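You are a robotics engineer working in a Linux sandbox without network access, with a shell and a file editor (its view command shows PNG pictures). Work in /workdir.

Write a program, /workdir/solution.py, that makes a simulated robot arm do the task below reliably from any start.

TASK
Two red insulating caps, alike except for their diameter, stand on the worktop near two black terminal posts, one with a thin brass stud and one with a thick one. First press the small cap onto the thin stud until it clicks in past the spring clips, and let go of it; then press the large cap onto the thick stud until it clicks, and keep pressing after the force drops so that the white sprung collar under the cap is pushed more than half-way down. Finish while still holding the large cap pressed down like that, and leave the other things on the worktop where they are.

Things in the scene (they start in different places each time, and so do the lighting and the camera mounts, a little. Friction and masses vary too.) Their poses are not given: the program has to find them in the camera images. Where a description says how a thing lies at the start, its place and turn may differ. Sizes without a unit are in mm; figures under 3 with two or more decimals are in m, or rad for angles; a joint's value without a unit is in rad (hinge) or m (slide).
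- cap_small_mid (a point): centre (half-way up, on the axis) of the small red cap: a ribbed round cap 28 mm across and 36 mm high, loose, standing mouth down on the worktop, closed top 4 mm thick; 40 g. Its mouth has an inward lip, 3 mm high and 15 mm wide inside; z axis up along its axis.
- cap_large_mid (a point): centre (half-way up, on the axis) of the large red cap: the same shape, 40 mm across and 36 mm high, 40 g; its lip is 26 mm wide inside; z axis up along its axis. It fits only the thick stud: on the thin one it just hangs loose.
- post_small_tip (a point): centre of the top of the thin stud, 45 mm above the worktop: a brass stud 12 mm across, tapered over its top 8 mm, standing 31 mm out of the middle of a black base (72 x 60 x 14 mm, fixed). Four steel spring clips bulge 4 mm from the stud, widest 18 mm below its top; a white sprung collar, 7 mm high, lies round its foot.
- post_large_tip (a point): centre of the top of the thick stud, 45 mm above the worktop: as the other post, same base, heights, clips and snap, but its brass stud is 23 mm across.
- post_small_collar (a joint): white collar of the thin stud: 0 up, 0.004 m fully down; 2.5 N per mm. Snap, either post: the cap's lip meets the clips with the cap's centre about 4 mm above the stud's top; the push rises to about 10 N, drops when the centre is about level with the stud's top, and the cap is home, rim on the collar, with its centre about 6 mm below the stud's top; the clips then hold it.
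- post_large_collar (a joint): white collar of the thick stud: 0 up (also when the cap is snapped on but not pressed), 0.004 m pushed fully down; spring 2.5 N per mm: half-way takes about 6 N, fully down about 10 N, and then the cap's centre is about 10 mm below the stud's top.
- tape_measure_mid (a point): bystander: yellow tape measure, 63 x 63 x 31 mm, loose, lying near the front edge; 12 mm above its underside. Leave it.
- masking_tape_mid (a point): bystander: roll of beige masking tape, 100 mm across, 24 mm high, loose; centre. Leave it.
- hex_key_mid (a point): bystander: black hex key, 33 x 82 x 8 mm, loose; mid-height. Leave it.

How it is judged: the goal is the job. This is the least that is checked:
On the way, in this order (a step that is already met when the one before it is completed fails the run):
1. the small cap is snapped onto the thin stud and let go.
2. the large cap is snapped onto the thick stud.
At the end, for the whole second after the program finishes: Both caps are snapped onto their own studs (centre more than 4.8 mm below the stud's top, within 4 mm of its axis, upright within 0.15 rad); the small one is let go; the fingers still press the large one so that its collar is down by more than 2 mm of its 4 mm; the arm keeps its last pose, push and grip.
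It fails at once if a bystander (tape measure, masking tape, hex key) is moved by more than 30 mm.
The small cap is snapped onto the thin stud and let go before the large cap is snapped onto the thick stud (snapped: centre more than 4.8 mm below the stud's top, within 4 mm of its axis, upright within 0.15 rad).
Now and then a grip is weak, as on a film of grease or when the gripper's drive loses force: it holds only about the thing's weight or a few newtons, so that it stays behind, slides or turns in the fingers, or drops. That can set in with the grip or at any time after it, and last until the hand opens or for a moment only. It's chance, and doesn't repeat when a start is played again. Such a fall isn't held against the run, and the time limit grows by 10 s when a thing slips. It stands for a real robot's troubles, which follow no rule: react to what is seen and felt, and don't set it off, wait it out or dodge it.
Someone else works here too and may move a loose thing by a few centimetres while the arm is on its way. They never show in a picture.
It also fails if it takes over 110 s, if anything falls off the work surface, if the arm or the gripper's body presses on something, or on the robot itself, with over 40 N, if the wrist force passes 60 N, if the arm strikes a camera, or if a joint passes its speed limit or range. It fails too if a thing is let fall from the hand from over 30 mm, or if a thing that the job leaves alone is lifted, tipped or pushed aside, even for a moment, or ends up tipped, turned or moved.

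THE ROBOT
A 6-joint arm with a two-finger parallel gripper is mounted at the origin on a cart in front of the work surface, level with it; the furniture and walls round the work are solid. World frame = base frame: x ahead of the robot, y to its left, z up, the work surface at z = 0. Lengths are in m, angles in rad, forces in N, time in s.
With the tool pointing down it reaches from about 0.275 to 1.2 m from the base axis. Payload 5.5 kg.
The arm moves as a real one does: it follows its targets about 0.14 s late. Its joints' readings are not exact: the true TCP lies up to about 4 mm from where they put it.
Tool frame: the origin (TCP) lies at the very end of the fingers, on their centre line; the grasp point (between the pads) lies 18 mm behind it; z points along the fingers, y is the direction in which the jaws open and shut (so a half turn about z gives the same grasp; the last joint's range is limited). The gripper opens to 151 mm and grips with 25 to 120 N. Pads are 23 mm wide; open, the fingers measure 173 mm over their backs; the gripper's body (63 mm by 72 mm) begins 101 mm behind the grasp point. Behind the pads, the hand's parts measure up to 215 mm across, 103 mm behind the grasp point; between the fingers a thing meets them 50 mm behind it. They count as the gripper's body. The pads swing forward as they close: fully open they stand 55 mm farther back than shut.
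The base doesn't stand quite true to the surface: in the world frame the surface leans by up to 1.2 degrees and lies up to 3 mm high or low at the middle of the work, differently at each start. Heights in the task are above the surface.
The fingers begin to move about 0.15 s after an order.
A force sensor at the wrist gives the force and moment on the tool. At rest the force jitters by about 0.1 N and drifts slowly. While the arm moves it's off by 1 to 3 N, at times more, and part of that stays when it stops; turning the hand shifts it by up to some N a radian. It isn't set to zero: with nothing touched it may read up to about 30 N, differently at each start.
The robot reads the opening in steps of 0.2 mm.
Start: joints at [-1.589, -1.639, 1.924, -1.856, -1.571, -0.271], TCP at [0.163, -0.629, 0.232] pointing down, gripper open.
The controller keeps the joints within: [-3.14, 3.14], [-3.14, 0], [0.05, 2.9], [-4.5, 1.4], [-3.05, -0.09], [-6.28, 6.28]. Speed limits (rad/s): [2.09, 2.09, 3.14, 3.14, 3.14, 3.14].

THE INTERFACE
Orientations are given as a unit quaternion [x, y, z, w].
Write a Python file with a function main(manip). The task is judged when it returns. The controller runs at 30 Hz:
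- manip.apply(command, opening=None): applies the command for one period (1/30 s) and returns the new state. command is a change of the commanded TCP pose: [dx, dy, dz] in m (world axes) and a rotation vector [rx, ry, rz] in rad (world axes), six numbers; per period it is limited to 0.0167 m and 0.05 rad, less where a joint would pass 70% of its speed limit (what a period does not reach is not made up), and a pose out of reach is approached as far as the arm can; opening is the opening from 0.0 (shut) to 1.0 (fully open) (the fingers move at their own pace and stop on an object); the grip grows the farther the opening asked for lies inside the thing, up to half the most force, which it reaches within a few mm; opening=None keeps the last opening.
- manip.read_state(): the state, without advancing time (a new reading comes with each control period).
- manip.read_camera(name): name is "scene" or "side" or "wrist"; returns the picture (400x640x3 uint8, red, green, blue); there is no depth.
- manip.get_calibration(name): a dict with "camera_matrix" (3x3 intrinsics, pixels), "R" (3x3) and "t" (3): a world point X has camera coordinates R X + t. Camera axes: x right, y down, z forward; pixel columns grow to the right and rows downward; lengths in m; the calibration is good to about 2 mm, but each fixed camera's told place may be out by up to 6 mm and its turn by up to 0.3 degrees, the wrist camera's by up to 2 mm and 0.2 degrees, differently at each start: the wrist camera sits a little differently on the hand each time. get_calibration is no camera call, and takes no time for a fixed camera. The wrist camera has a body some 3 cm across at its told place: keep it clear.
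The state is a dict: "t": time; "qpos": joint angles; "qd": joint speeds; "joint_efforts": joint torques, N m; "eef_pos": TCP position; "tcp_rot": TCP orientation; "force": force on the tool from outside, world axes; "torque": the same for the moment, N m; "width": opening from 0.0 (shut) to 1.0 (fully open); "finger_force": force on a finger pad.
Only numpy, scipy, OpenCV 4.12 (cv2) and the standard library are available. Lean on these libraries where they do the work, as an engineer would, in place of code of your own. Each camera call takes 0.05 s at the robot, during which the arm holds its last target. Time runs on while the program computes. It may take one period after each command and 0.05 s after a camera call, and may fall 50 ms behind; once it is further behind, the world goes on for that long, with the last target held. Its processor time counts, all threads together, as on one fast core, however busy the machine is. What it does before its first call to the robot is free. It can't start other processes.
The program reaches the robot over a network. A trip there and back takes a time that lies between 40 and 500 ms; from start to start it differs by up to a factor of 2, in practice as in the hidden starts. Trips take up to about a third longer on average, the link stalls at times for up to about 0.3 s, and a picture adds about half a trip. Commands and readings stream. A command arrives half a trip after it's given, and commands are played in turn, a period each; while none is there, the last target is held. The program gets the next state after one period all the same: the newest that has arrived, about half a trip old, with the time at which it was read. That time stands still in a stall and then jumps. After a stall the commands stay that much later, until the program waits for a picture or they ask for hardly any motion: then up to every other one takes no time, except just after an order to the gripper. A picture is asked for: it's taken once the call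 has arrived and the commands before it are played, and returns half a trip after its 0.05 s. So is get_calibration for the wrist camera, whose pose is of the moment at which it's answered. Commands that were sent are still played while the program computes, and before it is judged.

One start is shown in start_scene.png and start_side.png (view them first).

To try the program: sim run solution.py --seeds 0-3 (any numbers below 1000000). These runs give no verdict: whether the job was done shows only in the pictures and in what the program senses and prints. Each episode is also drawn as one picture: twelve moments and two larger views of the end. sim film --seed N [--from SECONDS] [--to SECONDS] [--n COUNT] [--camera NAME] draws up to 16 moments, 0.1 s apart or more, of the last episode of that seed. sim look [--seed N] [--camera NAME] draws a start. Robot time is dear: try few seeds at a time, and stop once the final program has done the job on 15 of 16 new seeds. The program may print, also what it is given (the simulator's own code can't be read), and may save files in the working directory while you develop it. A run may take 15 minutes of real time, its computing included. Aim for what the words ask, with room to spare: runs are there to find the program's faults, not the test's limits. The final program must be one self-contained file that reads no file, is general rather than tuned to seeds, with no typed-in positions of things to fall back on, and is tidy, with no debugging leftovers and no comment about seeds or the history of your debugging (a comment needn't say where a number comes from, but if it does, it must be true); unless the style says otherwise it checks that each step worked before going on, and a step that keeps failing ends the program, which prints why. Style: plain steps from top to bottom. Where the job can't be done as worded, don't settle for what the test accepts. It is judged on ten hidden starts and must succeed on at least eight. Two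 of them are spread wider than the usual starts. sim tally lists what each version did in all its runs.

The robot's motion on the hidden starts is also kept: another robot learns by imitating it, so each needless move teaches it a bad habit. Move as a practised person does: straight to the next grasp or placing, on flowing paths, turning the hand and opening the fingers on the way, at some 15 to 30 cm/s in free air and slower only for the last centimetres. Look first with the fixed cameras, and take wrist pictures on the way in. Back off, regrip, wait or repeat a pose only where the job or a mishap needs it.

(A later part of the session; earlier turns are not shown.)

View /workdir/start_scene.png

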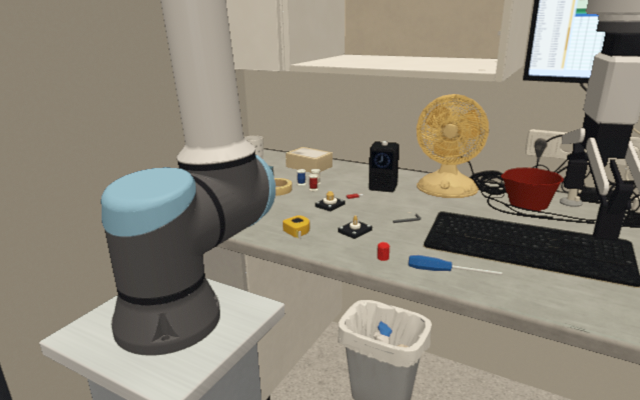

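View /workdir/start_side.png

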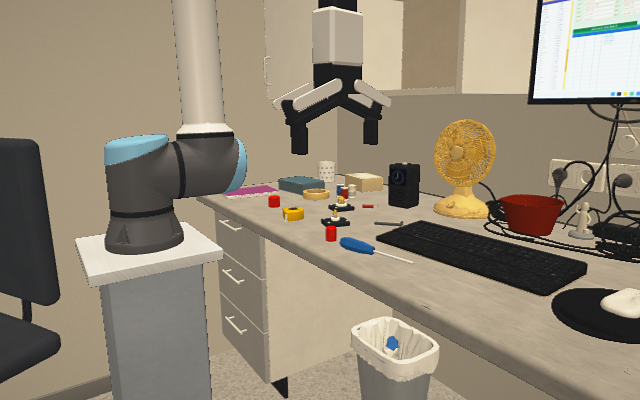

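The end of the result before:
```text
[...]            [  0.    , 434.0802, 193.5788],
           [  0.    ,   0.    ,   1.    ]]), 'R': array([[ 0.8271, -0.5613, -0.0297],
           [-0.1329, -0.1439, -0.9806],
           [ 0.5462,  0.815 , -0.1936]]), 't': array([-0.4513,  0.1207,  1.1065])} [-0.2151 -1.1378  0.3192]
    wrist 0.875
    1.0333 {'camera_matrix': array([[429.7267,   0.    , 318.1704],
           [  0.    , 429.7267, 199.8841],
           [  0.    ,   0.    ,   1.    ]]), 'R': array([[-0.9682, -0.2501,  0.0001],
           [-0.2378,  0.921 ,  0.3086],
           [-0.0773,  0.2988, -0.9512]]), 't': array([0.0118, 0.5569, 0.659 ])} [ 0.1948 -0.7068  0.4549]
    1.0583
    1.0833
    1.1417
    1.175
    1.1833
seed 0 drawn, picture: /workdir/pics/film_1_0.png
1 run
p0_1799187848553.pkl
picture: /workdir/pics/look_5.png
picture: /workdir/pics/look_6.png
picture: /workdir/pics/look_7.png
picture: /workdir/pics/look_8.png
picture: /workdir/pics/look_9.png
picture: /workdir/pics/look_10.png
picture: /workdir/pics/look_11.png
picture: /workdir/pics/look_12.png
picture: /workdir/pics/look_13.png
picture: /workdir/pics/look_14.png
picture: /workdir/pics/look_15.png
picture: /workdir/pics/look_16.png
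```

```bash
cd /workdir; python3 -c "
import cv2,numpy as np
a=[cv2.resize(cv2.imread(f'pics/look_{i}.png')[150:280,200:440],None,fx=2.6,fy=2.6,interpolation=cv2.INTER_CUBIC) for i in range(5,17)]
cv2.imwrite('m.png',np.vstack([np.hstack(a[i:i+3]) for i in range(0,12,3)]))"
```

View /workdir/m.png

View /workdir/pics/film_1_0.png

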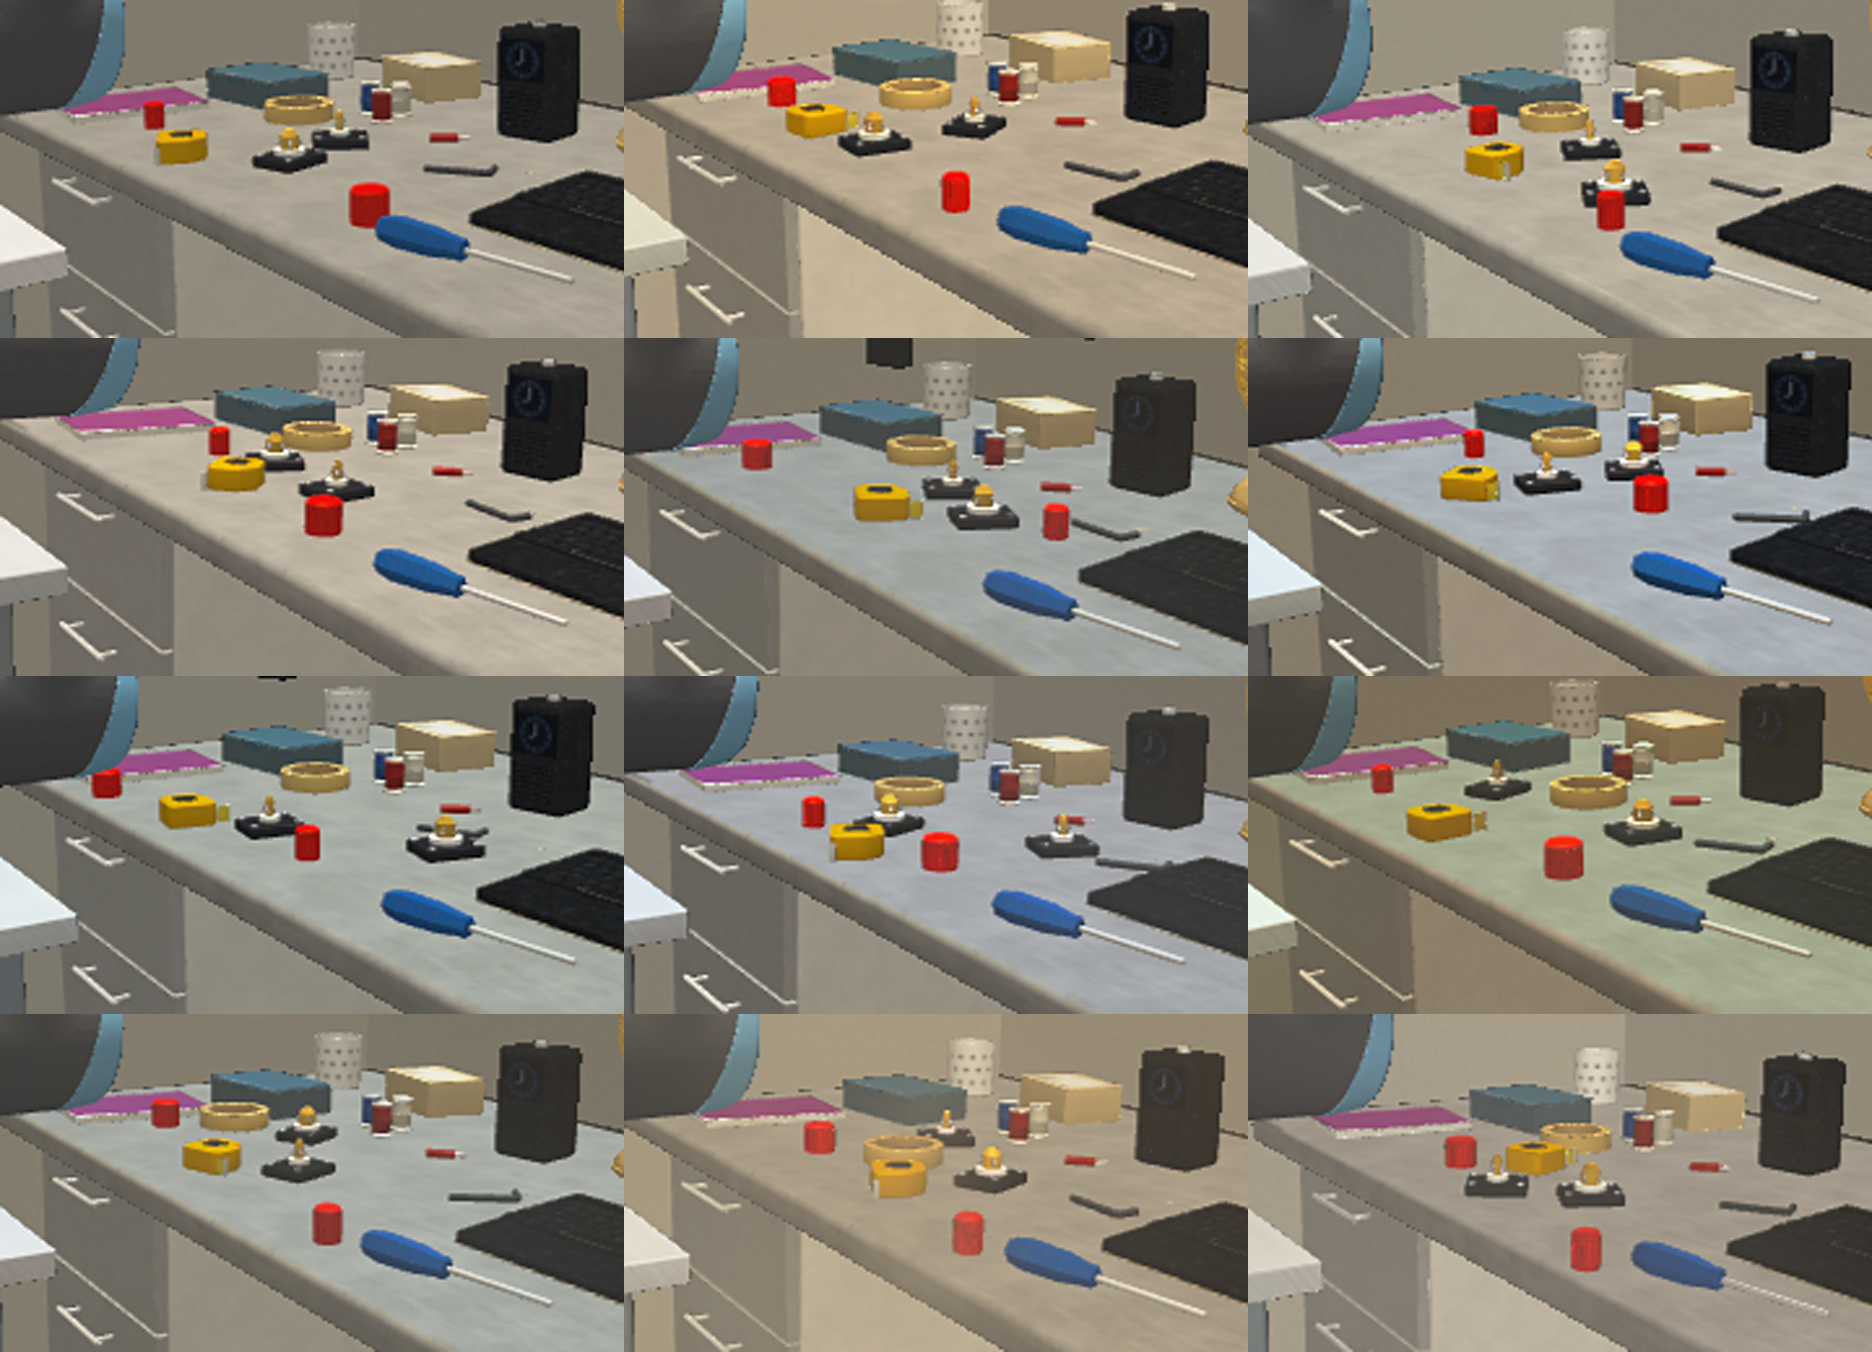

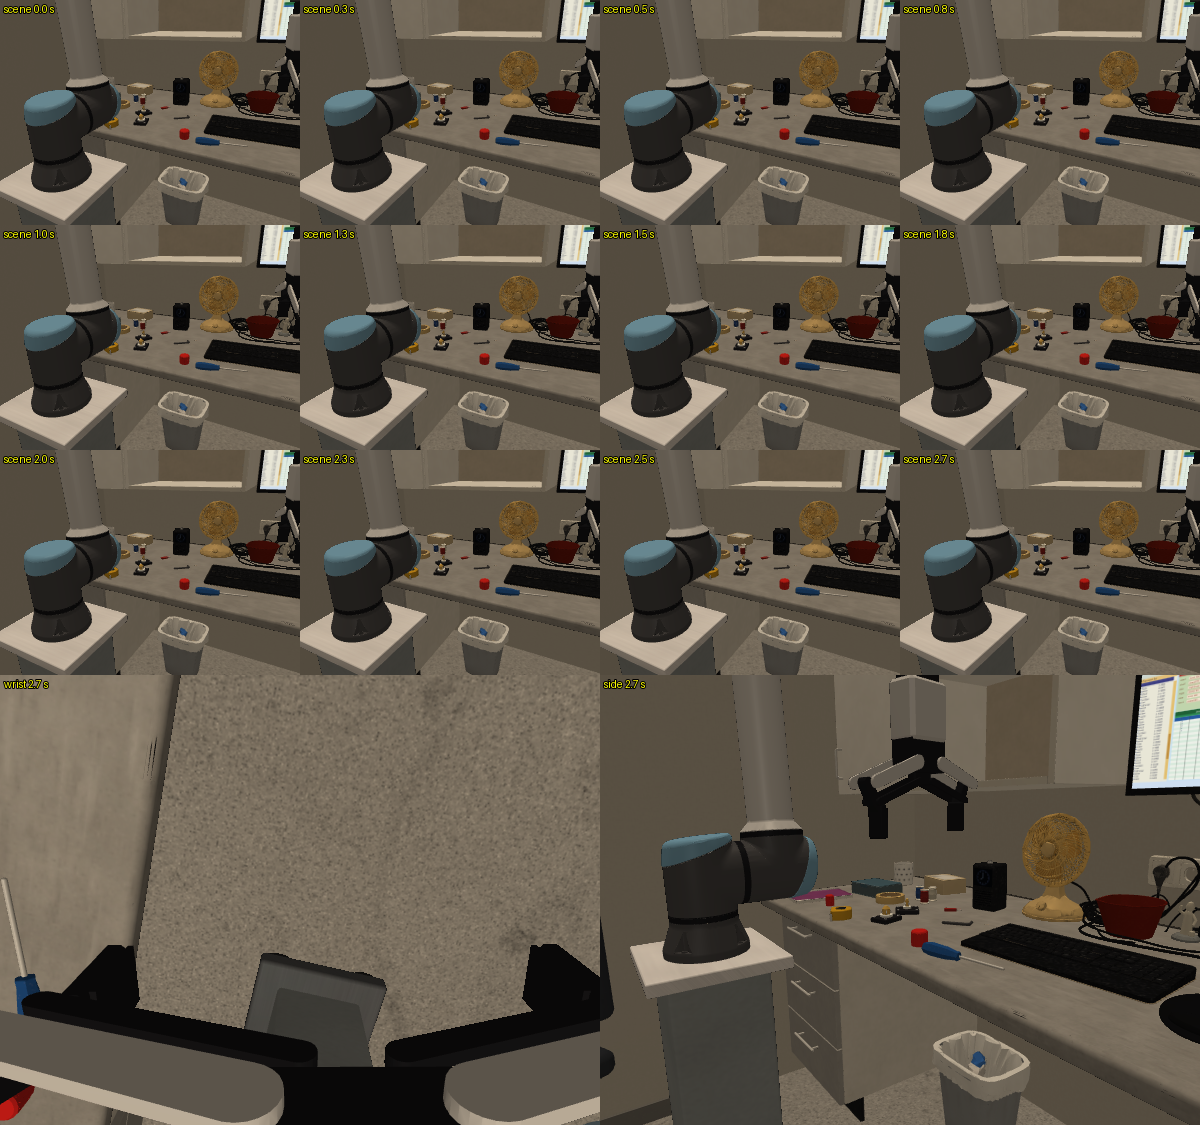

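```bash
cd /workdir; cat > g.py <<'E'
import pickle,glob,numpy as np
from scipy.spatial.transform import Rotation as Ro
np.set_printoptions(precision=4,suppress=True)
o=pickle.load(open(glob.glob('d/p0*')[0],'rb'))
s=o['s'];Rt=Ro.from_quat(s['tcp_rot']).as_matrix();print(Rt)
c=o['wrist'][1];C=-c['R'].T@c['t'];print(Rt.T@(C-s['eef_pos']));print(Rt.T@c['R'].T)
def bp(n,u,v,z):
    c=o[n][1];C=-c['R'].T@c['t'];d=c['R'].T@np.linalg.solve(c['camera_matrix'],[u,v,1]);return C+d*(z-C[2])/d[2]
for nm,u,v,z in [('capS',153,115,.018),('capL',369,204,.018),('postL',290,135,.035),('postS',340,118,.035),('tape',181,147,.015),('screw',420,237,.012),('screwtip',570,280,.005),('clock',538,140,0),('bottle',381,118,0),('knife',443,138,.005),('kb',472,220,0),('book',140,105,.01),('edge',0,120,0),('edge',430,335,0)]:
    print(nm,bp('side',200+u/2.6,150+v/2.6,z))
for nm,u,v,z in [('capL',382,237,.018),('fan',438,180,0),('bowl',521,196,0),('clock',376,182,0),('wall',350,157,0)]: print(nm,bp('scene',u,v,z))
E
python3 g.py
```

```text
[[ 0.2501 -0.9682 -0.    ]
 [-0.9682 -0.2501  0.    ]
 [-0.      0.     -1.    ]]
[ 0.083  -0.0118 -0.2229]
[[-0.0001 -0.9512 -0.3086]
 [ 1.     -0.0001  0.0001]
 [-0.0001 -0.3086  0.9512]]
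capS [0.4524 0.2819 0.018 ]
capL [ 0.4126 -0.2795  0.018 ]
postL [ 0.4839 -0.026   0.035 ]
postS [0.5868 0.017  0.035 ]
tape [0.3945 0.0844 0.015 ]
screw [ 0.3957 -0.3788  0.012 ]
screwtip [ 0.4303 -0.5274  0.005 ]
clock [ 0.7916 -0.1279  0.    ]
bottle [ 0.7288  0.1195 -0.    ]
knife [ 0.6951 -0.056   0.005 ]
kb [ 0.493  -0.3388  0.    ]
book [0.49   0.4053 0.01  ]
edge [0.3027 0.4904 0.    ]
edge [ 0.2768 -0.5366  0.    ]
capL [ 0.4218 -0.2731  0.018 ]
fan [ 0.9199 -0.2753  0.    ]
bowl [ 0.8645 -0.5281  0.    ]
clock [ 0.8301 -0.0982  0.    ]
wall [1.0687 0.1019 0.    ]
```

```bash
cd /workdir; cat > p1.py <<'E'
import numpy as np, cv2, pickle, time
from scipy.spatial.transform import Rotation as Ro
def down(y): return Ro.from_euler('z',y)*Ro.from_euler('x',np.pi)
def main(m):
    np.set_printoptions(precision=4,suppress=True)
    s=m.read_state(); P=[s['eef_pos'].copy(),Ro.from_quat(s['tcp_rot'])]
    log=[];pics=[]
    def step(p,r,o=None):
        s=m.apply(np.r_[p-P[0],(r*P[1].inv()).as_rotvec()],o);P[0]=p;P[1]=r;log.append((p.copy(),s));return s
    def go(p,r=None,o=None,v=.2):
        p=np.array(p,float);p0,r0=P;r=r0 if r is None else r;w=(r*r0.inv()).as_rotvec()
        n=int(30*max(.5,np.linalg.norm(p-p0)/v,np.linalg.norm(w)/.7))
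        for i in range(1,n+1):
            u=i/n;u=u**3*(10-15*u+6*u*u);step(p0+u*(p-p0),Ro.from_rotvec(u*w)*r0,o)
    def wait(n,o=None):
        for i in range(n): step(*P,o)
    def pic(tag,n='wrist'):
        wait(8);im=m.read_camera(n);s=m.read_state();c=m.get_calibration(n);pics.append((tag,im,c,s,len(log)));return im,c
    def red(im,c,z):
        f=im.astype(int);k=((f[...,0]>2*f[...,1]+10)&(f[...,0]>2*f[...,2]+10)).astype(np.uint8)
        n,l,st,ce=cv2.connectedComponentsWithStats(k);i=1+st[1:,4].argmax()
        C=-c['R'].T@c['t'];d=c['R'].T@np.linalg.solve(c['camera_matrix'],[*ce[i],1]);return C+d*(z-C[2])/d[2]
    pic('start')
    go([.42,-.275,.10],down(0),.5);pic('capL');pic('sc','scene')
    go([.48,0,.2]);pic('over')
    go([.46,-.026,.085]);pic('postL')
    go([.45,.28,.10]);x=red(*pic('capS'),.018);print(x)
    go([x[0],x[1],.05]);x=red(*pic('capS2'),.018);print(x)
    go([x[0],x[1],.014]);pic('capS3');wait(30,.1);pic('held');pic('sc','scene');pic('si','side')
    go([x[0],x[1],.085]);pic('lifted')
    go([.56,.09,.085]);pic('pS1')
    go([.55,.017,.085]);pic('pS2')
    go([.587,.017,.085]);pic('pS3')
    go([.52,-.05,.085]);pic('pS4');pic('sc','scene')
    pickle.dump((log,pics),open('d/p1.pkl','wb'))
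E
sim run p1.py --seeds 0; python3 -c "
import cv2,numpy as np,pickle
from scipy.spatial.transform import Rotation as Ro
np.set_printoptions(precision=4,suppress=True)
log,pics=pickle.load(open('d/p1.pkl','rb'))
for t,im,c,s,i in pics:
  Rt=Ro.from_quat(s['tcp_rot']).as_matrix();C=-c['R'].T@c['t'];print(t,s['t'],Rt.T@(C-s['eef_pos']),s['eef_pos']-log[i-1][0],s['force'],s['width']*151,s['finger_force'])
a=[p[1][...,::-1] for p in pics[1:]]
cv2.imwrite('m.png',np.vstack([np.hstack(a[i:i+3]) for i in range(0,15,3)]))"
```

View /workdir/m.png

```text
seed 0: ran (24.78 s)
  peaks (forces smoothed over 0.04 s; joint_speed as a share of its limit): {'wrist_N': 14.01, 'joint_speed': 0.4}
  printed:
    [0.45   0.2722 0.018 ]
    [0.4493 0.2722 0.018 ]
seed 0 drawn, picture: /workdir/pics/film_2_0.png
1 run
start 0.4833 [ 0.083  -0.0118 -0.2229] [-0. -0.  0.] [  4.205    7.9557 -13.7171] 151.04305702917773 0.0
capL 3.55 [ 0.083  -0.0118 -0.2229] [ 0. -0.  0.] [  2.1657   7.0142 -13.4269] 75.405875331565 0.0
sc 4.3083 [-0.9173  0.3423 -0.3908] [ 0. -0.  0.] [  2.1331   7.0952 -13.7335] 75.405875331565 0.0
over 6.375 [ 0.083  -0.0118 -0.2229] [-0. -0. -0.] [  2.3137   7.2713 -13.8863] 75.405875331565 0.0
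postL 7.75 [ 0.083  -0.0118 -0.2229] [-0.  0.  0.] [  2.1805   7.3335 -13.5965] 75.405875331565 0.0
capS 10.0417 [ 0.083  -0.0118 -0.2229] [-0. -0. -0.] [  2.0679   6.9976 -13.4287] 75.405875331565 0.0
capS2 11.3083 [ 0.0831 -0.0118 -0.2229] [-0. -0.  0.] [  1.9304   7.0662 -13.6611] 75.405875331565 0.0
capS3 12.6083 [ 0.083  -0.0118 -0.2229] [-0. -0.  0.] [  2.0974   7.2161 -13.3976] 75.405875331565 0.0
held 14.3583 [ 0.083  -0.0118 -0.2229] [0.0006 0.0001 0.0005] [ 0.728   6.5324 -4.7623] 25.212393899204244 60.21088064589321
sc 15.15 [-0.9467  0.8895 -0.4776] [0.0006 0.0001 0.0005] [ 0.5832  6.5958 -4.7432] 25.212393899204244 60.21072476947211
si 15.7333 [-0.6647  1.41   -0.3057] [0.0006 0.0001 0.0005] [ 0.762   6.6192 -4.6329] 25.212393899204244 60.21119774105955
lifted 16.8 [ 0.083  -0.0118 -0.2229] [-0. -0. -0.] [  2.2498   7.2568 -13.8988] 25.212393899204244 60.35991696861856
pS1 18.625 [ 0.083  -0.0118 -0.2229] [-0.  0. -0.] [  2.1647   7.1174 -14.1584] 25.212393899204244 60.378186075795384
pS2 19.9167 [ 0.083  -0.0118 -0.2229] [-0.  0. -0.] [  2.2077   7.1821 -13.8993] 25.212393899204244 60.3896572830763
pS3 21.1333 [ 0.0831 -0.0118 -0.2229] [-0.0001  0.     -0.    ] [  2.134    7.2802 -14.115 ] 25.212393899204244 60.38949984370447
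pS4 22.6333 [ 0.083  -0.0118 -0.2229] [-0.  0. -0.] [  2.2576   7.3156 -14.0968] 25.212393899204244 60.39301244586113
sc 23.4 [-1.0173  0.5673 -0.4058] [-0.  0. -0.] [  2.267    7.3515 -13.9037] 25.212393899204244 60.393041298734715
```

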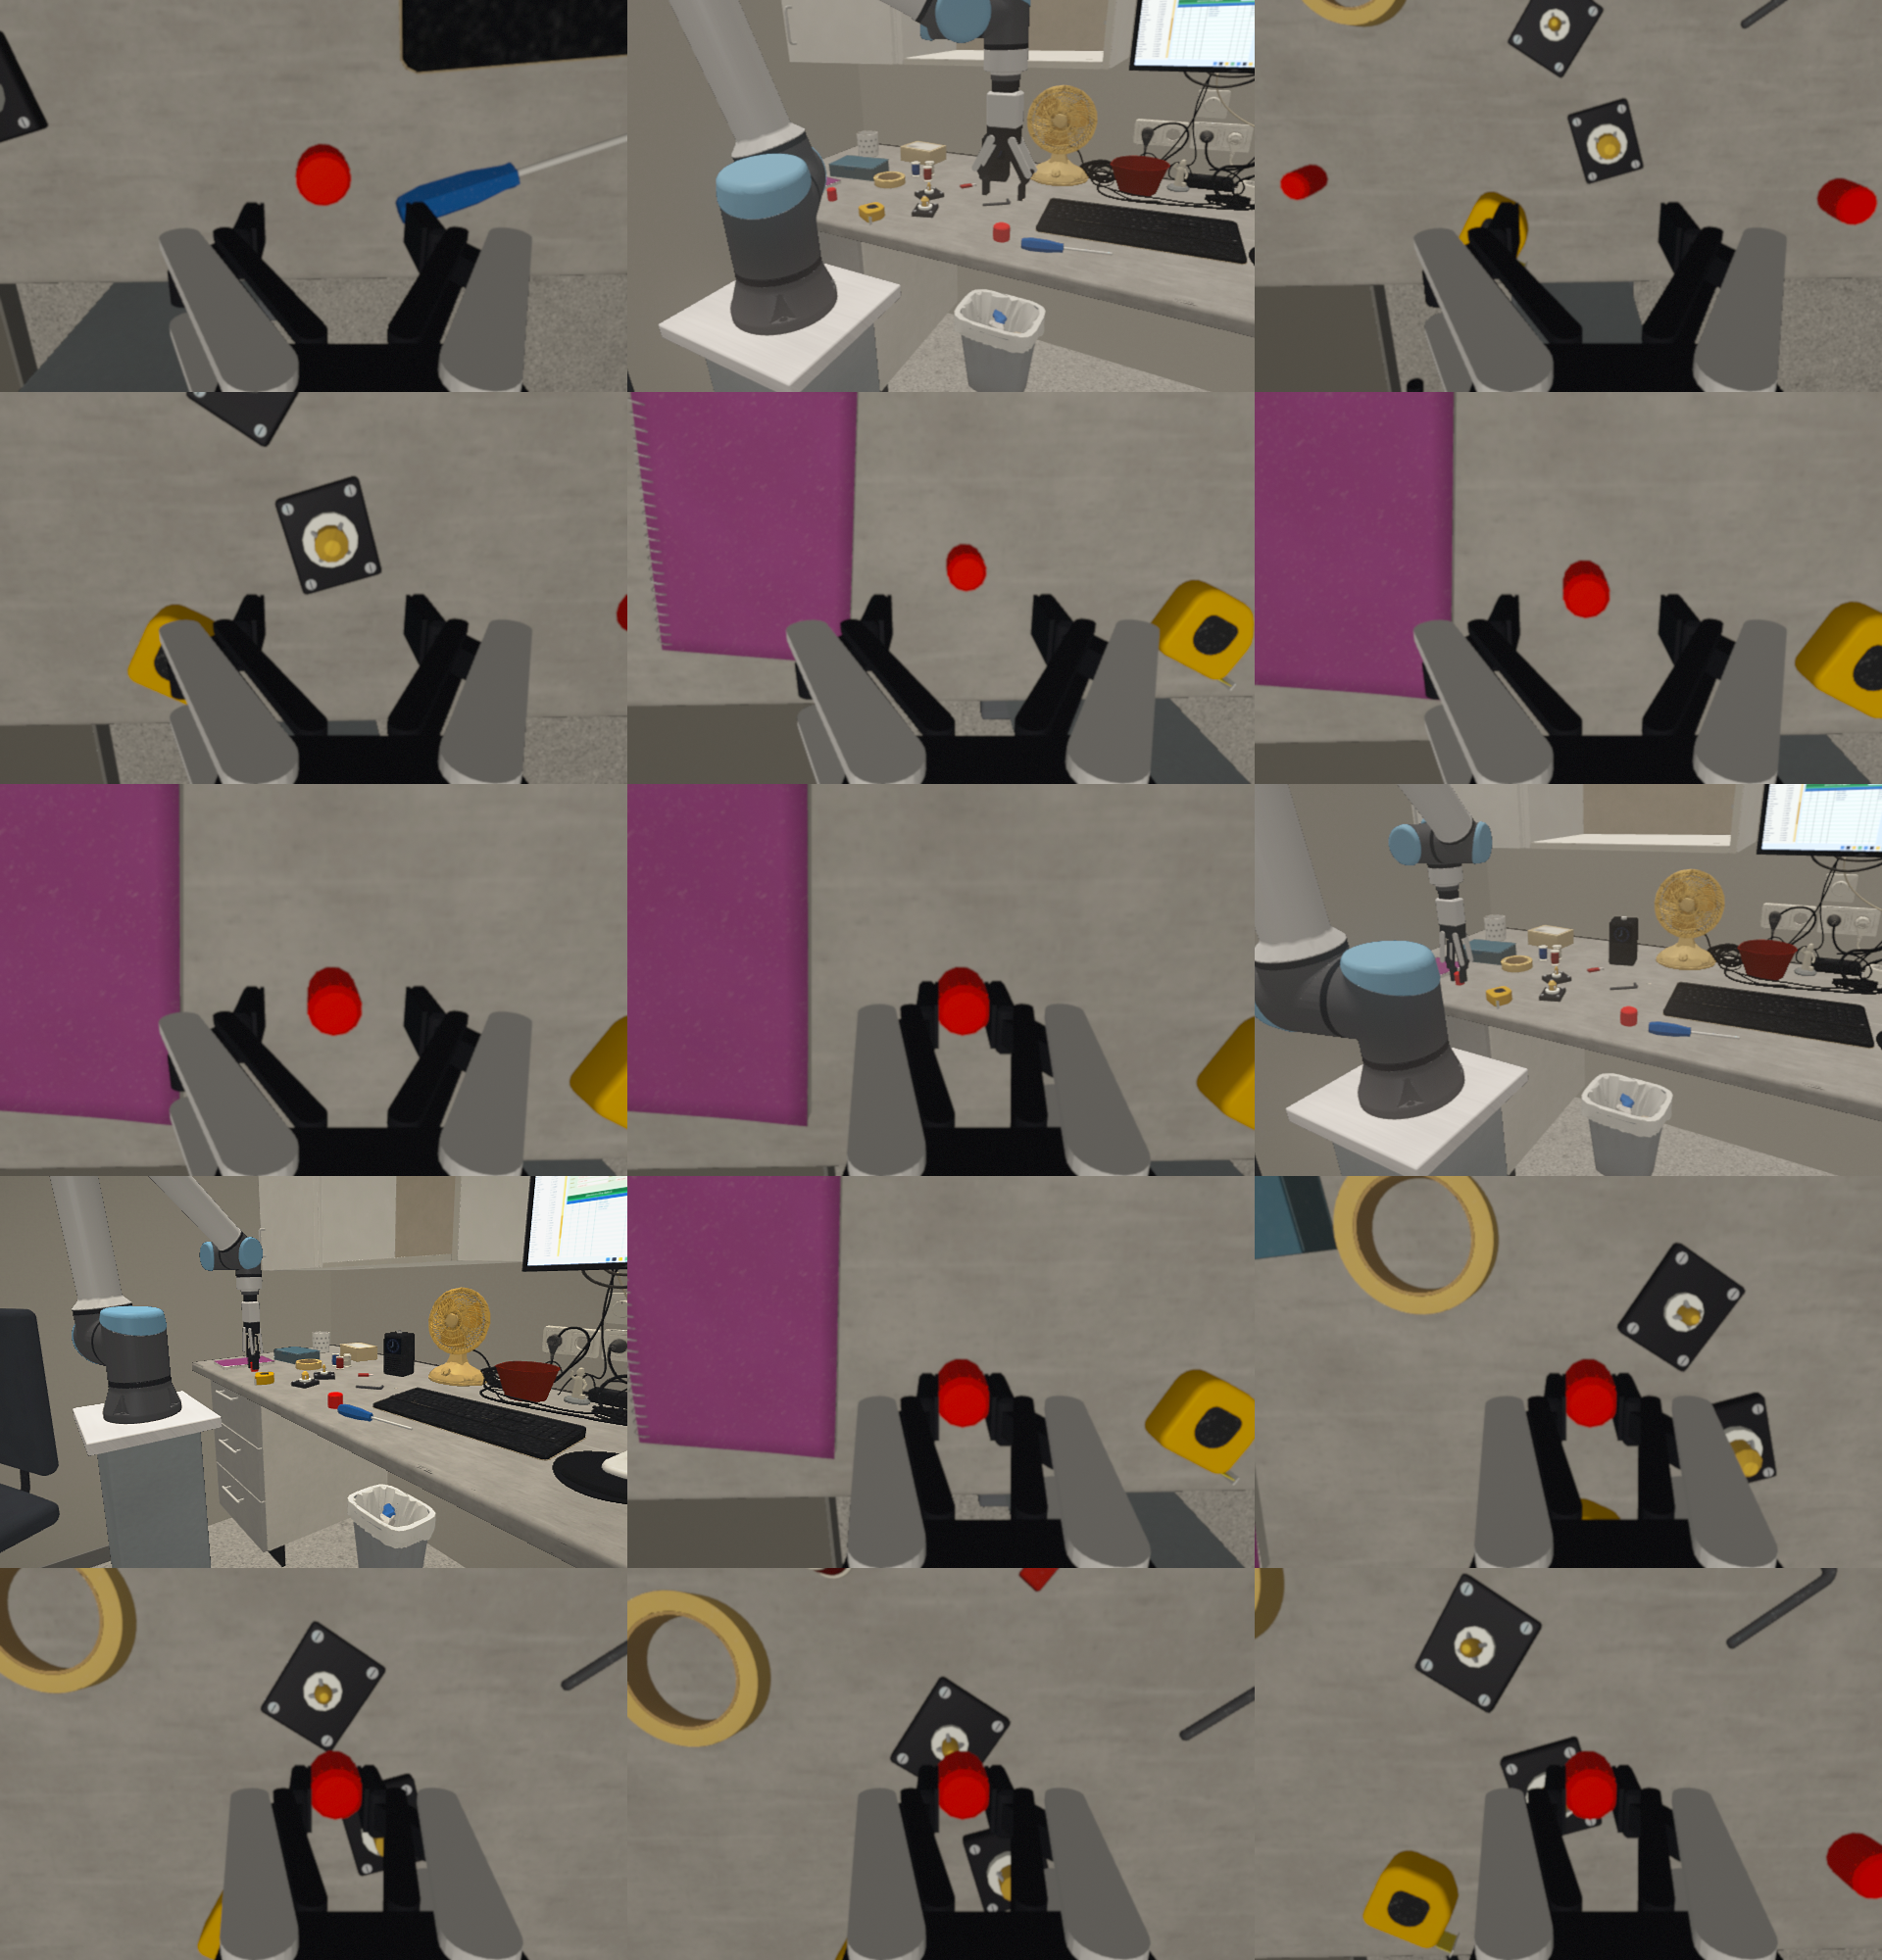

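```bash
cd /workdir; python3 -c "
import cv2,numpy as np,pickle
np.set_printoptions(precision=4,suppress=True,linewidth=200)
log,pics=pickle.load(open('d/p1.pkl','rb'))
D={p[0]:p for p in pics}
def cr(t,x,y): return cv2.resize(D[t][1][y-70:y+70,x-70:x+70,::-1],None,fx=4.5,fy=4.5,interpolation=cv2.INTER_NEAREST)
a=[cr('postL',335,147),cr('pS2',330,122),cr('held',343,225),cr('capL',330,178),cr('capS3',343,225),cr('sc',310,200)]
cv2.imwrite('m.png',np.vstack([np.hstack(a[i:i+3]) for i in range(0,6,3)]))
i=D['capS3'][4]
for p,s in log[i-2:i+32]: print(round(s['t'],3),s['width']*151,s['finger_force'],s['force'])
i=D['postL'][4]
for p,s in log[i-24:i+3]: print(round(s['t'],3),(p-s['eef_pos'])*1000,s['force'])
print(D['lifted'][1][182:262:2,343].T)
print(D['pS2'][1][122,262:300].T)
"
```

View /workdir/m.png

```text
12.233 75.405875331565 0.0 [  2.0123   7.3364 -14.1424]
12.275 75.405875331565 0.0 [  1.977    7.6556 -14.4126]
12.817 75.405875331565 0.0 [  2.1116   7.2173 -13.576 ]
12.842 75.405875331565 0.0 [  2.144    7.2298 -13.3197]
12.875 75.405875331565 0.0 [  2.0278   7.4046 -13.3547]
12.933 75.405875331565 0.0 [  1.9841   7.3624 -13.4743]
12.967 75.405875331565 0.0 [  2.1036   7.1385 -13.2989]
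12.992 75.405875331565 0.0 [  2.1741   7.2133 -13.2195]
13.017 75.405875331565 0.0 [  2.2862   7.3262 -13.3894]
13.067 75.405875331565 0.0 [  2.2635   7.3023 -13.4248]
13.1 75.405875331565 0.0 [  2.119    7.2754 -13.6106]
13.125 74.9432625994695 0.0 [  2.1675   7.2235 -13.4284]
13.158 70.54844164456235 0.0 [  2.1406   7.1801 -13.5749]
13.208 62.45271883289126 0.0 [  2.2027   7.2384 -13.5961]
13.233 58.52051061007958 0.0 [  2.2      7.3267 -13.6734]
13.267 53.20046419098144 0.0 [  2.1582   7.3122 -13.6223]
13.3 47.880417771883295 0.0 [  2.1402   7.1352 -13.8011]
13.333 42.56037135278515 0.0 [  2.0849   7.3025 -13.6464]
13.367 37.240324933687006 0.0 [  2.0804   7.3121 -13.4832]
13.4 31.920278514588865 0.0 [  2.0733   7.2386 -13.5191]
13.433 26.831538461538464 26.96549575139806 [-5.7416  3.1369 13.933 ]
13.467 25.212393899204244 59.97652549488521 [ 0.8995  7.1623 -6.1676]
13.5 25.212393899204244 60.227244279183196 [ 0.9496  6.5311 -4.5687]
13.533 25.212393899204244 60.21087651786047 [ 0.8595  6.6238 -4.7584]
13.558 25.212393899204244 60.211515031448926 [ 0.7378  6.4547 -4.5896]
13.583 25.212393899204244 60.21111583750553 [ 0.7848  6.6851 -4.5909]
13.633 25.212393899204244 60.21080504269548 [ 0.8268  6.6377 -4.5879]
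13.667 25.212393899204244 60.21053613837694 [ 0.913   6.6444 -4.7238]
13.7 25.212393899204244 60.210960864963 [ 0.8988  6.6124 -4.7155]
13.742 25.212393899204244 60.21091715726698 [ 0.9083  6.5505 -4.6967]
13.775 25.212393899204244 60.21140362877304 [ 0.7313  6.6062 -4.6724]
13.775 25.212393899204244 60.21140362877304 [ 0.7313  6.6062 -4.6724]
13.8 25.212393899204244 60.21123361010723 [ 0.6664  6.528  -4.6744]
13.875 25.212393899204244 60.21097515062365 [ 0.7574  6.6026 -4.6042]
6.642 [-0.274  -0.3507 -1.5593] [  2.2595   7.106  -13.566 ]
6.692 [-0.831  -1.0779 -4.7666] [  2.1548   7.197  -13.6289]
6.725 [ -1.7727  -2.3045 -10.1943] [  2.3366   7.1151 -13.5849]
6.758 [ -3.1068  -4.0388 -17.8671] [  2.2003   7.1883 -13.5477]
6.792 [ -4.7963  -6.2309 -27.5737] [  2.2417   7.2285 -13.6582]
6.825 [ -6.7612  -8.7697 -38.8488] [  2.3341   7.2506 -13.4622]
6.842 [ -8.9054 -11.5172 -51.1174] [  2.2692   7.264  -13.2064]
6.875 [-11.1023 -14.2541 -63.4699] [  2.5095   7.2981 -12.2576]
6.917 [-13.1584 -16.6625 -74.4713] [  1.6176   7.6947 -10.928 ]
6.95 [-14.8    -18.6132 -83.3116] [  2.2952   7.8098 -10.2944]
6.983 [-16.0062 -19.7938 -89.0931] [ 3.0378  7.9129 -9.7123]
7.017 [-16.5435 -20.1188 -90.993 ] [ 2.3746  7.5754 -9.6635]
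7.05 [-16.335  -19.5522 -88.8679] [ 2.7557  6.6863 -9.5711]
7.067 [-16.1881 -19.2518 -87.6594] [ 1.9892  7.3277 -9.8902]
7.1 [-14.7888 -17.3194 -79.1793] [  3.1484   7.4483 -11.3408]
7.15 [-11.9215 -13.943  -63.5885] [  3.3981   9.0281 -10.6754]
7.192 [ -9.5106 -10.9369 -50.0258] [  1.8948   7.6127 -11.7099]
7.225 [ -7.4964  -8.7006 -39.5278] [  2.0598   7.4023 -15.5585]
7.225 [ -7.4964  -8.7006 -39.5278] [  2.0598   7.4023 -15.5585]
7.258 [ -5.5884  -6.7119 -30.0138] [  1.5243   8.0038 -16.1636]
7.317 [ -2.8252  -3.8438 -16.3432] [  2.5088   7.3476 -15.8848]
7.35 [ -1.6033  -2.6677 -10.5972] [  2.6963   6.415  -15.2454]
7.383 [-0.7179 -1.8243 -6.4748] [  1.4363   7.004  -15.5128]
7.392 [-0.5518 -1.6552 -5.6808] [  1.2084   7.2204 -14.133 ]
7.983 [-0.0019  0.0329 -0.0011] [  2.4084   7.2481 -13.6664]
8.008 [-0.0107  0.2516  0.0082] [  2.2952   7.2767 -13.4131]
8.042 [-0.0285  0.8204  0.0358] [  2.206    7.3915 -13.5426]
[[138 138 122 104 102 101 101 100 101 101 101 113 160 164 163 170 185 187 187 187 186 186 186 186 186 186 186 186 186 186 185 185 186 186 186 184 168 151 136 134]
 [132 131  95  16  10   4   6   7   8  10   7   4   3   1   0   7   4   4  13   9   5   6  11   8   2   6   5  10   4  10   2   1   3   3   1   2   8  80 126 128]
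 [121 121  87  13   5   2   3   3   6   4   5   1   0   0   0   0   0   0   0   0   0   0   0   0   0   0   0   0   0   0   0   0   0   0   0   0   0  72 116 119]]
[[134 134 134 135 135 135 136 136 136 135 135 135 135 133 122  94  56  35  31  36  39  41  40  41  41  43  41  42  43  42  40  41  41  40  40  39  40  41]
 [128 128 128 129 128 129 130 130 130 130 130 130 129 126 116  90  53  34  30  35  38  41  40  40  40  41  40  41  40  40  39  39  40  39  39  39  40  40]
 [118 117 117 118 118 119 119 119 119 120 119 120 118 116 107  82  51  33  31  35  39  42  40  41  40  42  39  41  41  41  41  40  42  41  40  40  40  42]]
```

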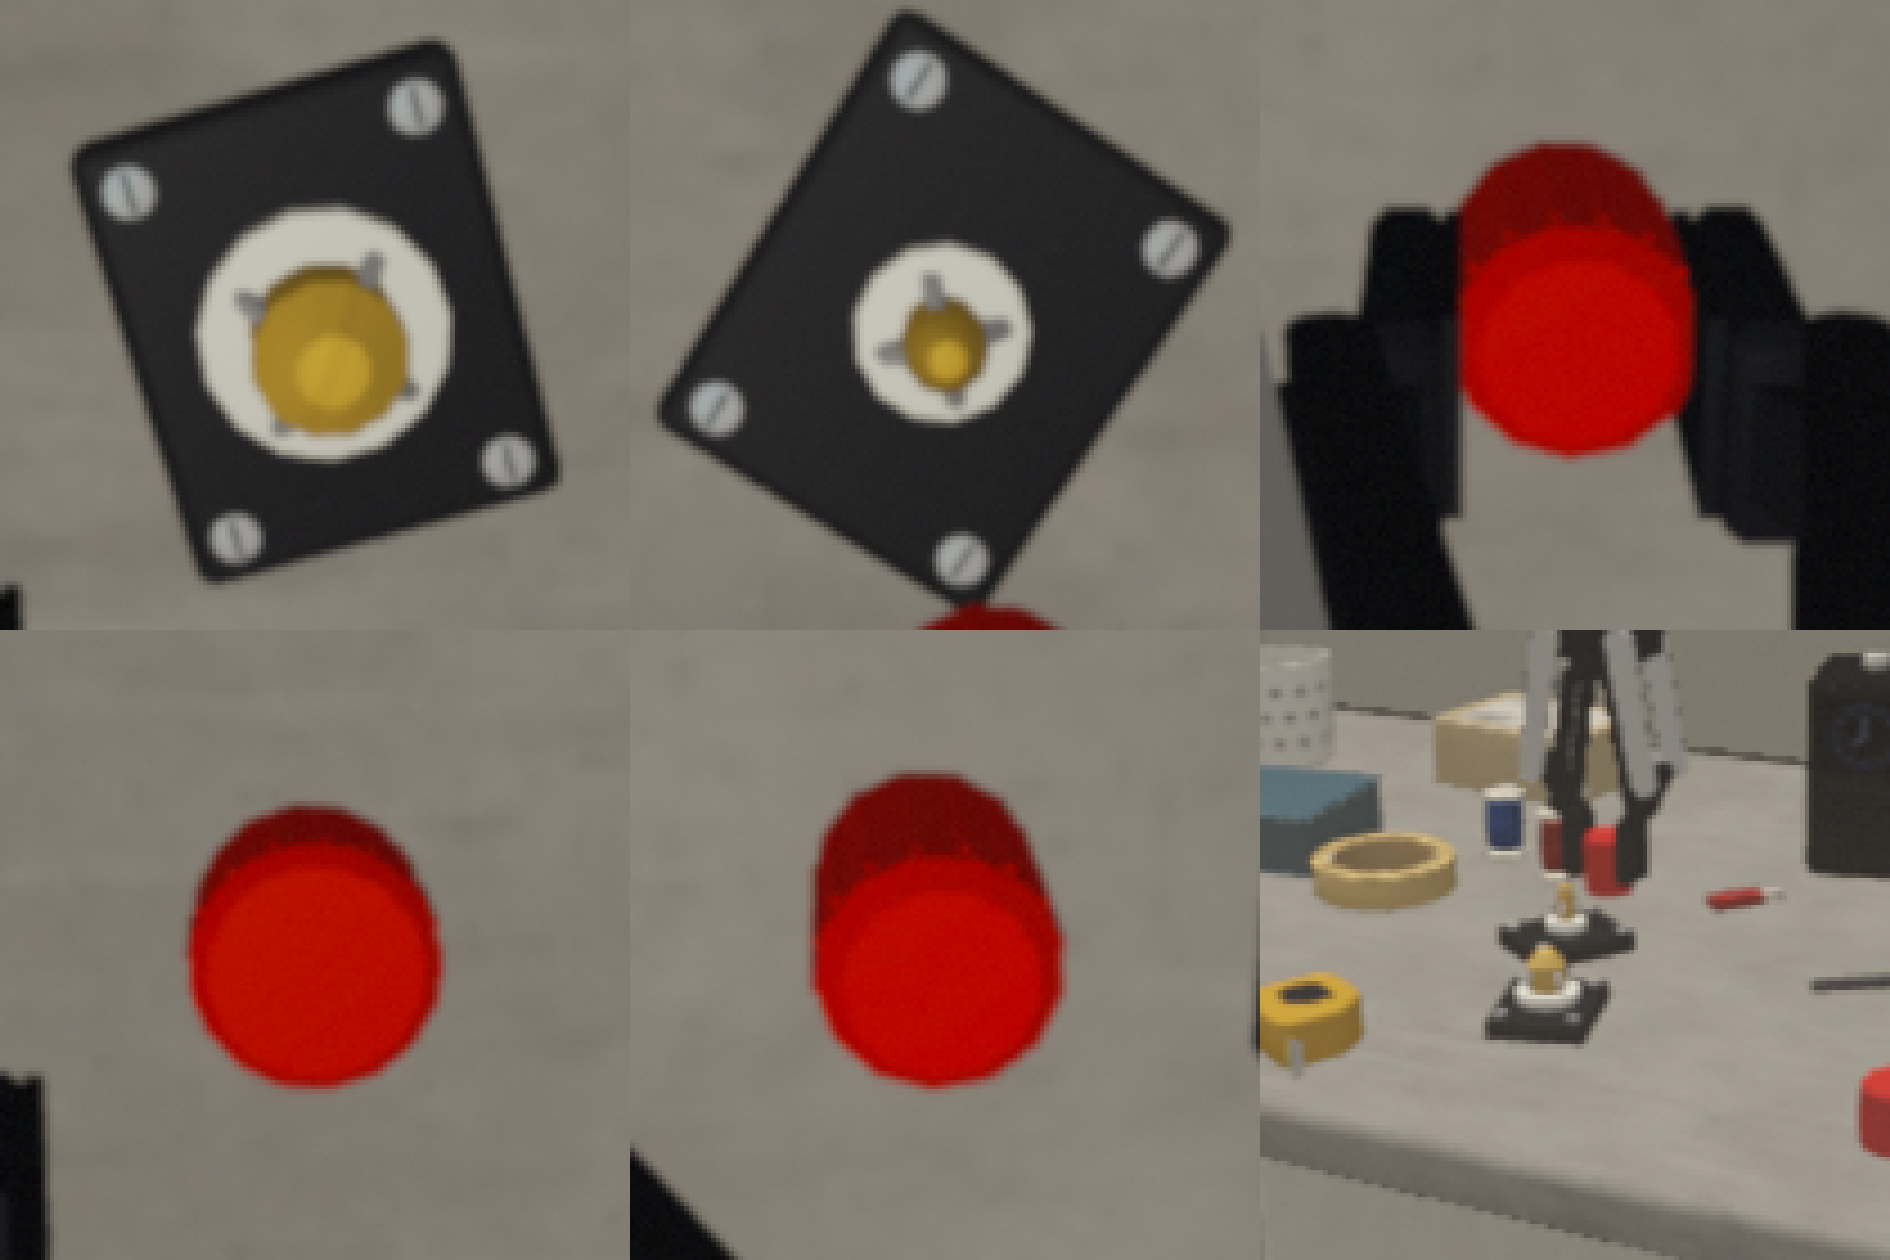

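```bash
cd /workdir; cat > a1.py <<'E'
import cv2,numpy as np,pickle
from scipy.optimize import least_squares
from scipy import ndimage as ndi
np.set_printoptions(precision=2,suppress=True,linewidth=200)
log,pics=pickle.load(open('d/p1.pkl','rb'))
D={p[0]:p for p in pics}
def bp(c,uv,z):
    C=-c['R'].T@c['t'];d=c['R'].T@np.linalg.solve(c['camera_matrix'],[*uv,1]);return C+d*(z-C[2])/d[2]
obs=[];pts=[]
for t in ['over','postL','pS1','pS2','pS3','pS4','capL']:
    _,im,c,s,_=D[t];g=im.max(2);dark=g<90;h=ndi.binary_fill_holes(dark)&~dark
    n,l,st,ce=cv2.connectedComponentsWithStats(h.astype(np.uint8))
    for i in range(1,n):
        X=bp(c,ce[i],.015);z=(c['R']@X+c['t'])[2];d=2*np.sqrt(st[i,4]/np.pi)*z/430*1000
        if d>6: print(t,X*1000,d)
        if 7.5<d<11:
            for j,p in enumerate(pts):
                if np.linalg.norm(p-X)<.012:break
            else: pts.append(X);j=len(pts)-1
            obs.append((c,j,ce[i]))
def res(x,use):
    r=[]
    for c,j,uv in obs:
        X=c['R']@x[2+3*j:5+3*j]+c['t'];n=X[:2]/X[2];n=n*(1+use[0]*x[0]*(n@n))*(1+use[1]*x[1]);K=c['camera_matrix'];r+=list(n*K[0,0]+K[:2,2]-uv)
    return r
for use in [(0,0),(1,0),(1,1)]:
    o=least_squares(res,np.r_[0,0,np.ravel(pts)],args=(use,));P=o.x[2:].reshape(-1,3)*1000
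    print(use,o.x[:2]*100,np.std(o.fun));print(np.c_[P,np.linalg.norm(P[:,None]-P,axis=2)])
E
python3 a1.py
```

```text
over [604.13 -11.32  15.  ] 8.91858545010563
over [592.79  22.71  15.  ] 28.48326526221574
over [580.54  56.76  15.  ] 8.979923612915469
over [556.53  19.22  15.  ] 8.501289782175432
over [518.37 -40.29  15.  ] 8.630243539742276
over [505.91   2.45  15.  ] 8.712774994190886
over [484.47 -27.41  15.  ] 39.689015193894
over [464.14 -56.16  15.  ] 8.577777305391873
over [451.73 -13.64  15.  ] 8.513147069146125
over [323.17  80.93  15.  ] 12.658037862643225
postL [555.98  19.72  15.  ] 8.737243119226253
postL [517.86 -39.91  15.  ] 8.535584824883077
postL [505.19   2.82  15.  ] 8.550852210442372
postL [483.77 -26.82  15.  ] 39.45155348404926
postL [463.5  -55.94  15.  ] 8.305690322719247
postL [450.86 -13.18  15.  ] 8.217337816802091
pS1 [628.68  24.69  15.  ] 8.628281238324538
pS1 [604.59 -12.83  15.  ] 8.452304795804212
pS1 [592.18  20.01  15.  ] 27.625854223662433
pS1 [580.86  55.2   15.  ] 8.415227011761612
pS1 [556.81  17.68  15.  ] 8.245007571836025
pS1 [518.88 -41.75  15.  ] 8.01923701142322
pS1 [464.61 -57.68  15.  ] 8.024290946258267
pS2 [627.51  25.29  15.  ] 8.545129551115904
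pS2 [603.52 -12.17  15.  ] 8.439798717130191
pS2 [591.08  21.67  15.  ] 27.421232780662354
pS2 [579.57  55.99  15.  ] 8.339201571009712
pS2 [555.64  18.36  15.  ] 8.324007110465876
pS2 [518.62 -41.92  15.  ] 6.640567952140294
pS2 [472.8  -18.51  15.  ] 16.263912339375384
pS2 [450.72 -14.63  15.  ] 8.053102598440653
pS3 [627.32  25.23  15.  ] 8.35136257239869
pS3 [603.31 -12.31  15.  ] 8.233374110313399
pS3 [579.35  55.8   15.  ] 8.242865824821287
pS3 [504.87   1.28  15.  ] 8.112188827661116
pS3 [481.5 -19.9  15. ] 26.437006434859725
pS3 [450.96 -14.64  15.  ] 7.435858009745744
pS4 [626.75  26.4   15.  ] 8.803979852234518
pS4 [602.64 -11.22  15.  ] 8.496877087756888
pS4 [590.79  23.79  15.  ] 27.889274834501297
pS4 [578.83  57.01  15.  ] 8.590736043690178
pS4 [554.88  19.4   15.  ] 8.469792990216387
pS4 [504.15   2.47  15.  ] 8.271351672848775
pS4 [493.91 -16.52  15.  ] 11.760136912901187
capL [459.58 -53.4   15.  ] 8.467775067287635
(0, 0) [-350.36 -199.08] 1.0698452402347274
[[603.76 -11.74  17.34   0.    71.58  56.51  89.78  99.08 147.43 151.55  44.14]
 [580.17  55.83  17.62  71.58   0.    44.06 114.13  91.8  161.87 145.58  56.35]
 [556.25  18.84  17.55  56.51  44.06   0.    70.07  53.25 119.45 108.96  71.65]
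 [518.64 -40.28  16.64  89.78 114.13  70.07   0.    44.43  57.69  71.58 127.23]
 [505.67   2.2   17.49  99.08  91.8   53.25  44.43   0.    72.07  55.73 124.12]
 [463.12 -55.97  16.61 147.43 161.87 119.45  57.69  72.07   0.    43.76 183.5 ]
 [452.23 -13.61  17.98 151.55 145.58 108.96  71.58  55.73  43.76   0.   179.66]
 [627.6   25.41  17.12  44.14  56.35  71.65 127.23 124.12 183.5  179.66   0.  ]]
(1, 0) [  -0.6  -461.08] 1.0695048119280453
[[603.85 -11.73  17.66   0.    71.57  56.52  89.79  99.14 147.26 151.59  44.13]
 [580.25  55.83  17.88  71.57   0.    44.06 114.12  91.85 161.68 145.61  56.34]
 [556.31  18.84  17.73  56.52  44.06   0.    70.06  53.28 119.25 108.98  71.67]
 [518.72 -40.28  16.98  89.79 114.12  70.06   0.    44.43  57.51  71.61 127.23]
 [505.69   2.2   17.56  99.14  91.85  53.28  44.43   0.    71.86  55.71 124.18]
 [463.36 -55.87  17.33 147.26 161.68 119.25  57.51  71.86   0.    43.7  183.32]
 [452.27 -13.61  18.12 151.59 145.61 108.98  71.61  55.71  43.7    0.   179.7 ]
 [627.67  25.42  17.48  44.13  56.34  71.67 127.23 124.18 183.32 179.7    0.  ]]
(1, 1) [-1.56  2.15] 1.0532835895266142
[[601.95 -11.74  11.88   0.    71.62  56.54  89.86  99.36 146.99 151.89  44.27]
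 [578.29  55.85  11.92  71.62   0.    44.02 114.11  91.96 161.31 145.81  56.55]
 [554.42  18.87  11.98  56.54  44.02   0.    70.1   53.5  118.94 109.27  71.85]
 [516.73 -40.23  11.11  89.86 114.11  70.1    0.    44.45  57.18  71.78 127.47]
 [503.58   2.23  11.08  99.36  91.96  53.5   44.45   0.    71.41  55.79 124.58]
 [461.66 -55.58  12.   146.99 161.31 118.94  57.18  71.41   0.    43.56 183.2 ]
 [450.08 -13.59  11.46 151.89 145.81 109.27  71.78  55.79  43.56   0.   180.17]
 [625.97  25.45  12.49  44.27  56.55  71.85 127.47 124.58 183.2  180.17   0.  ]]
```

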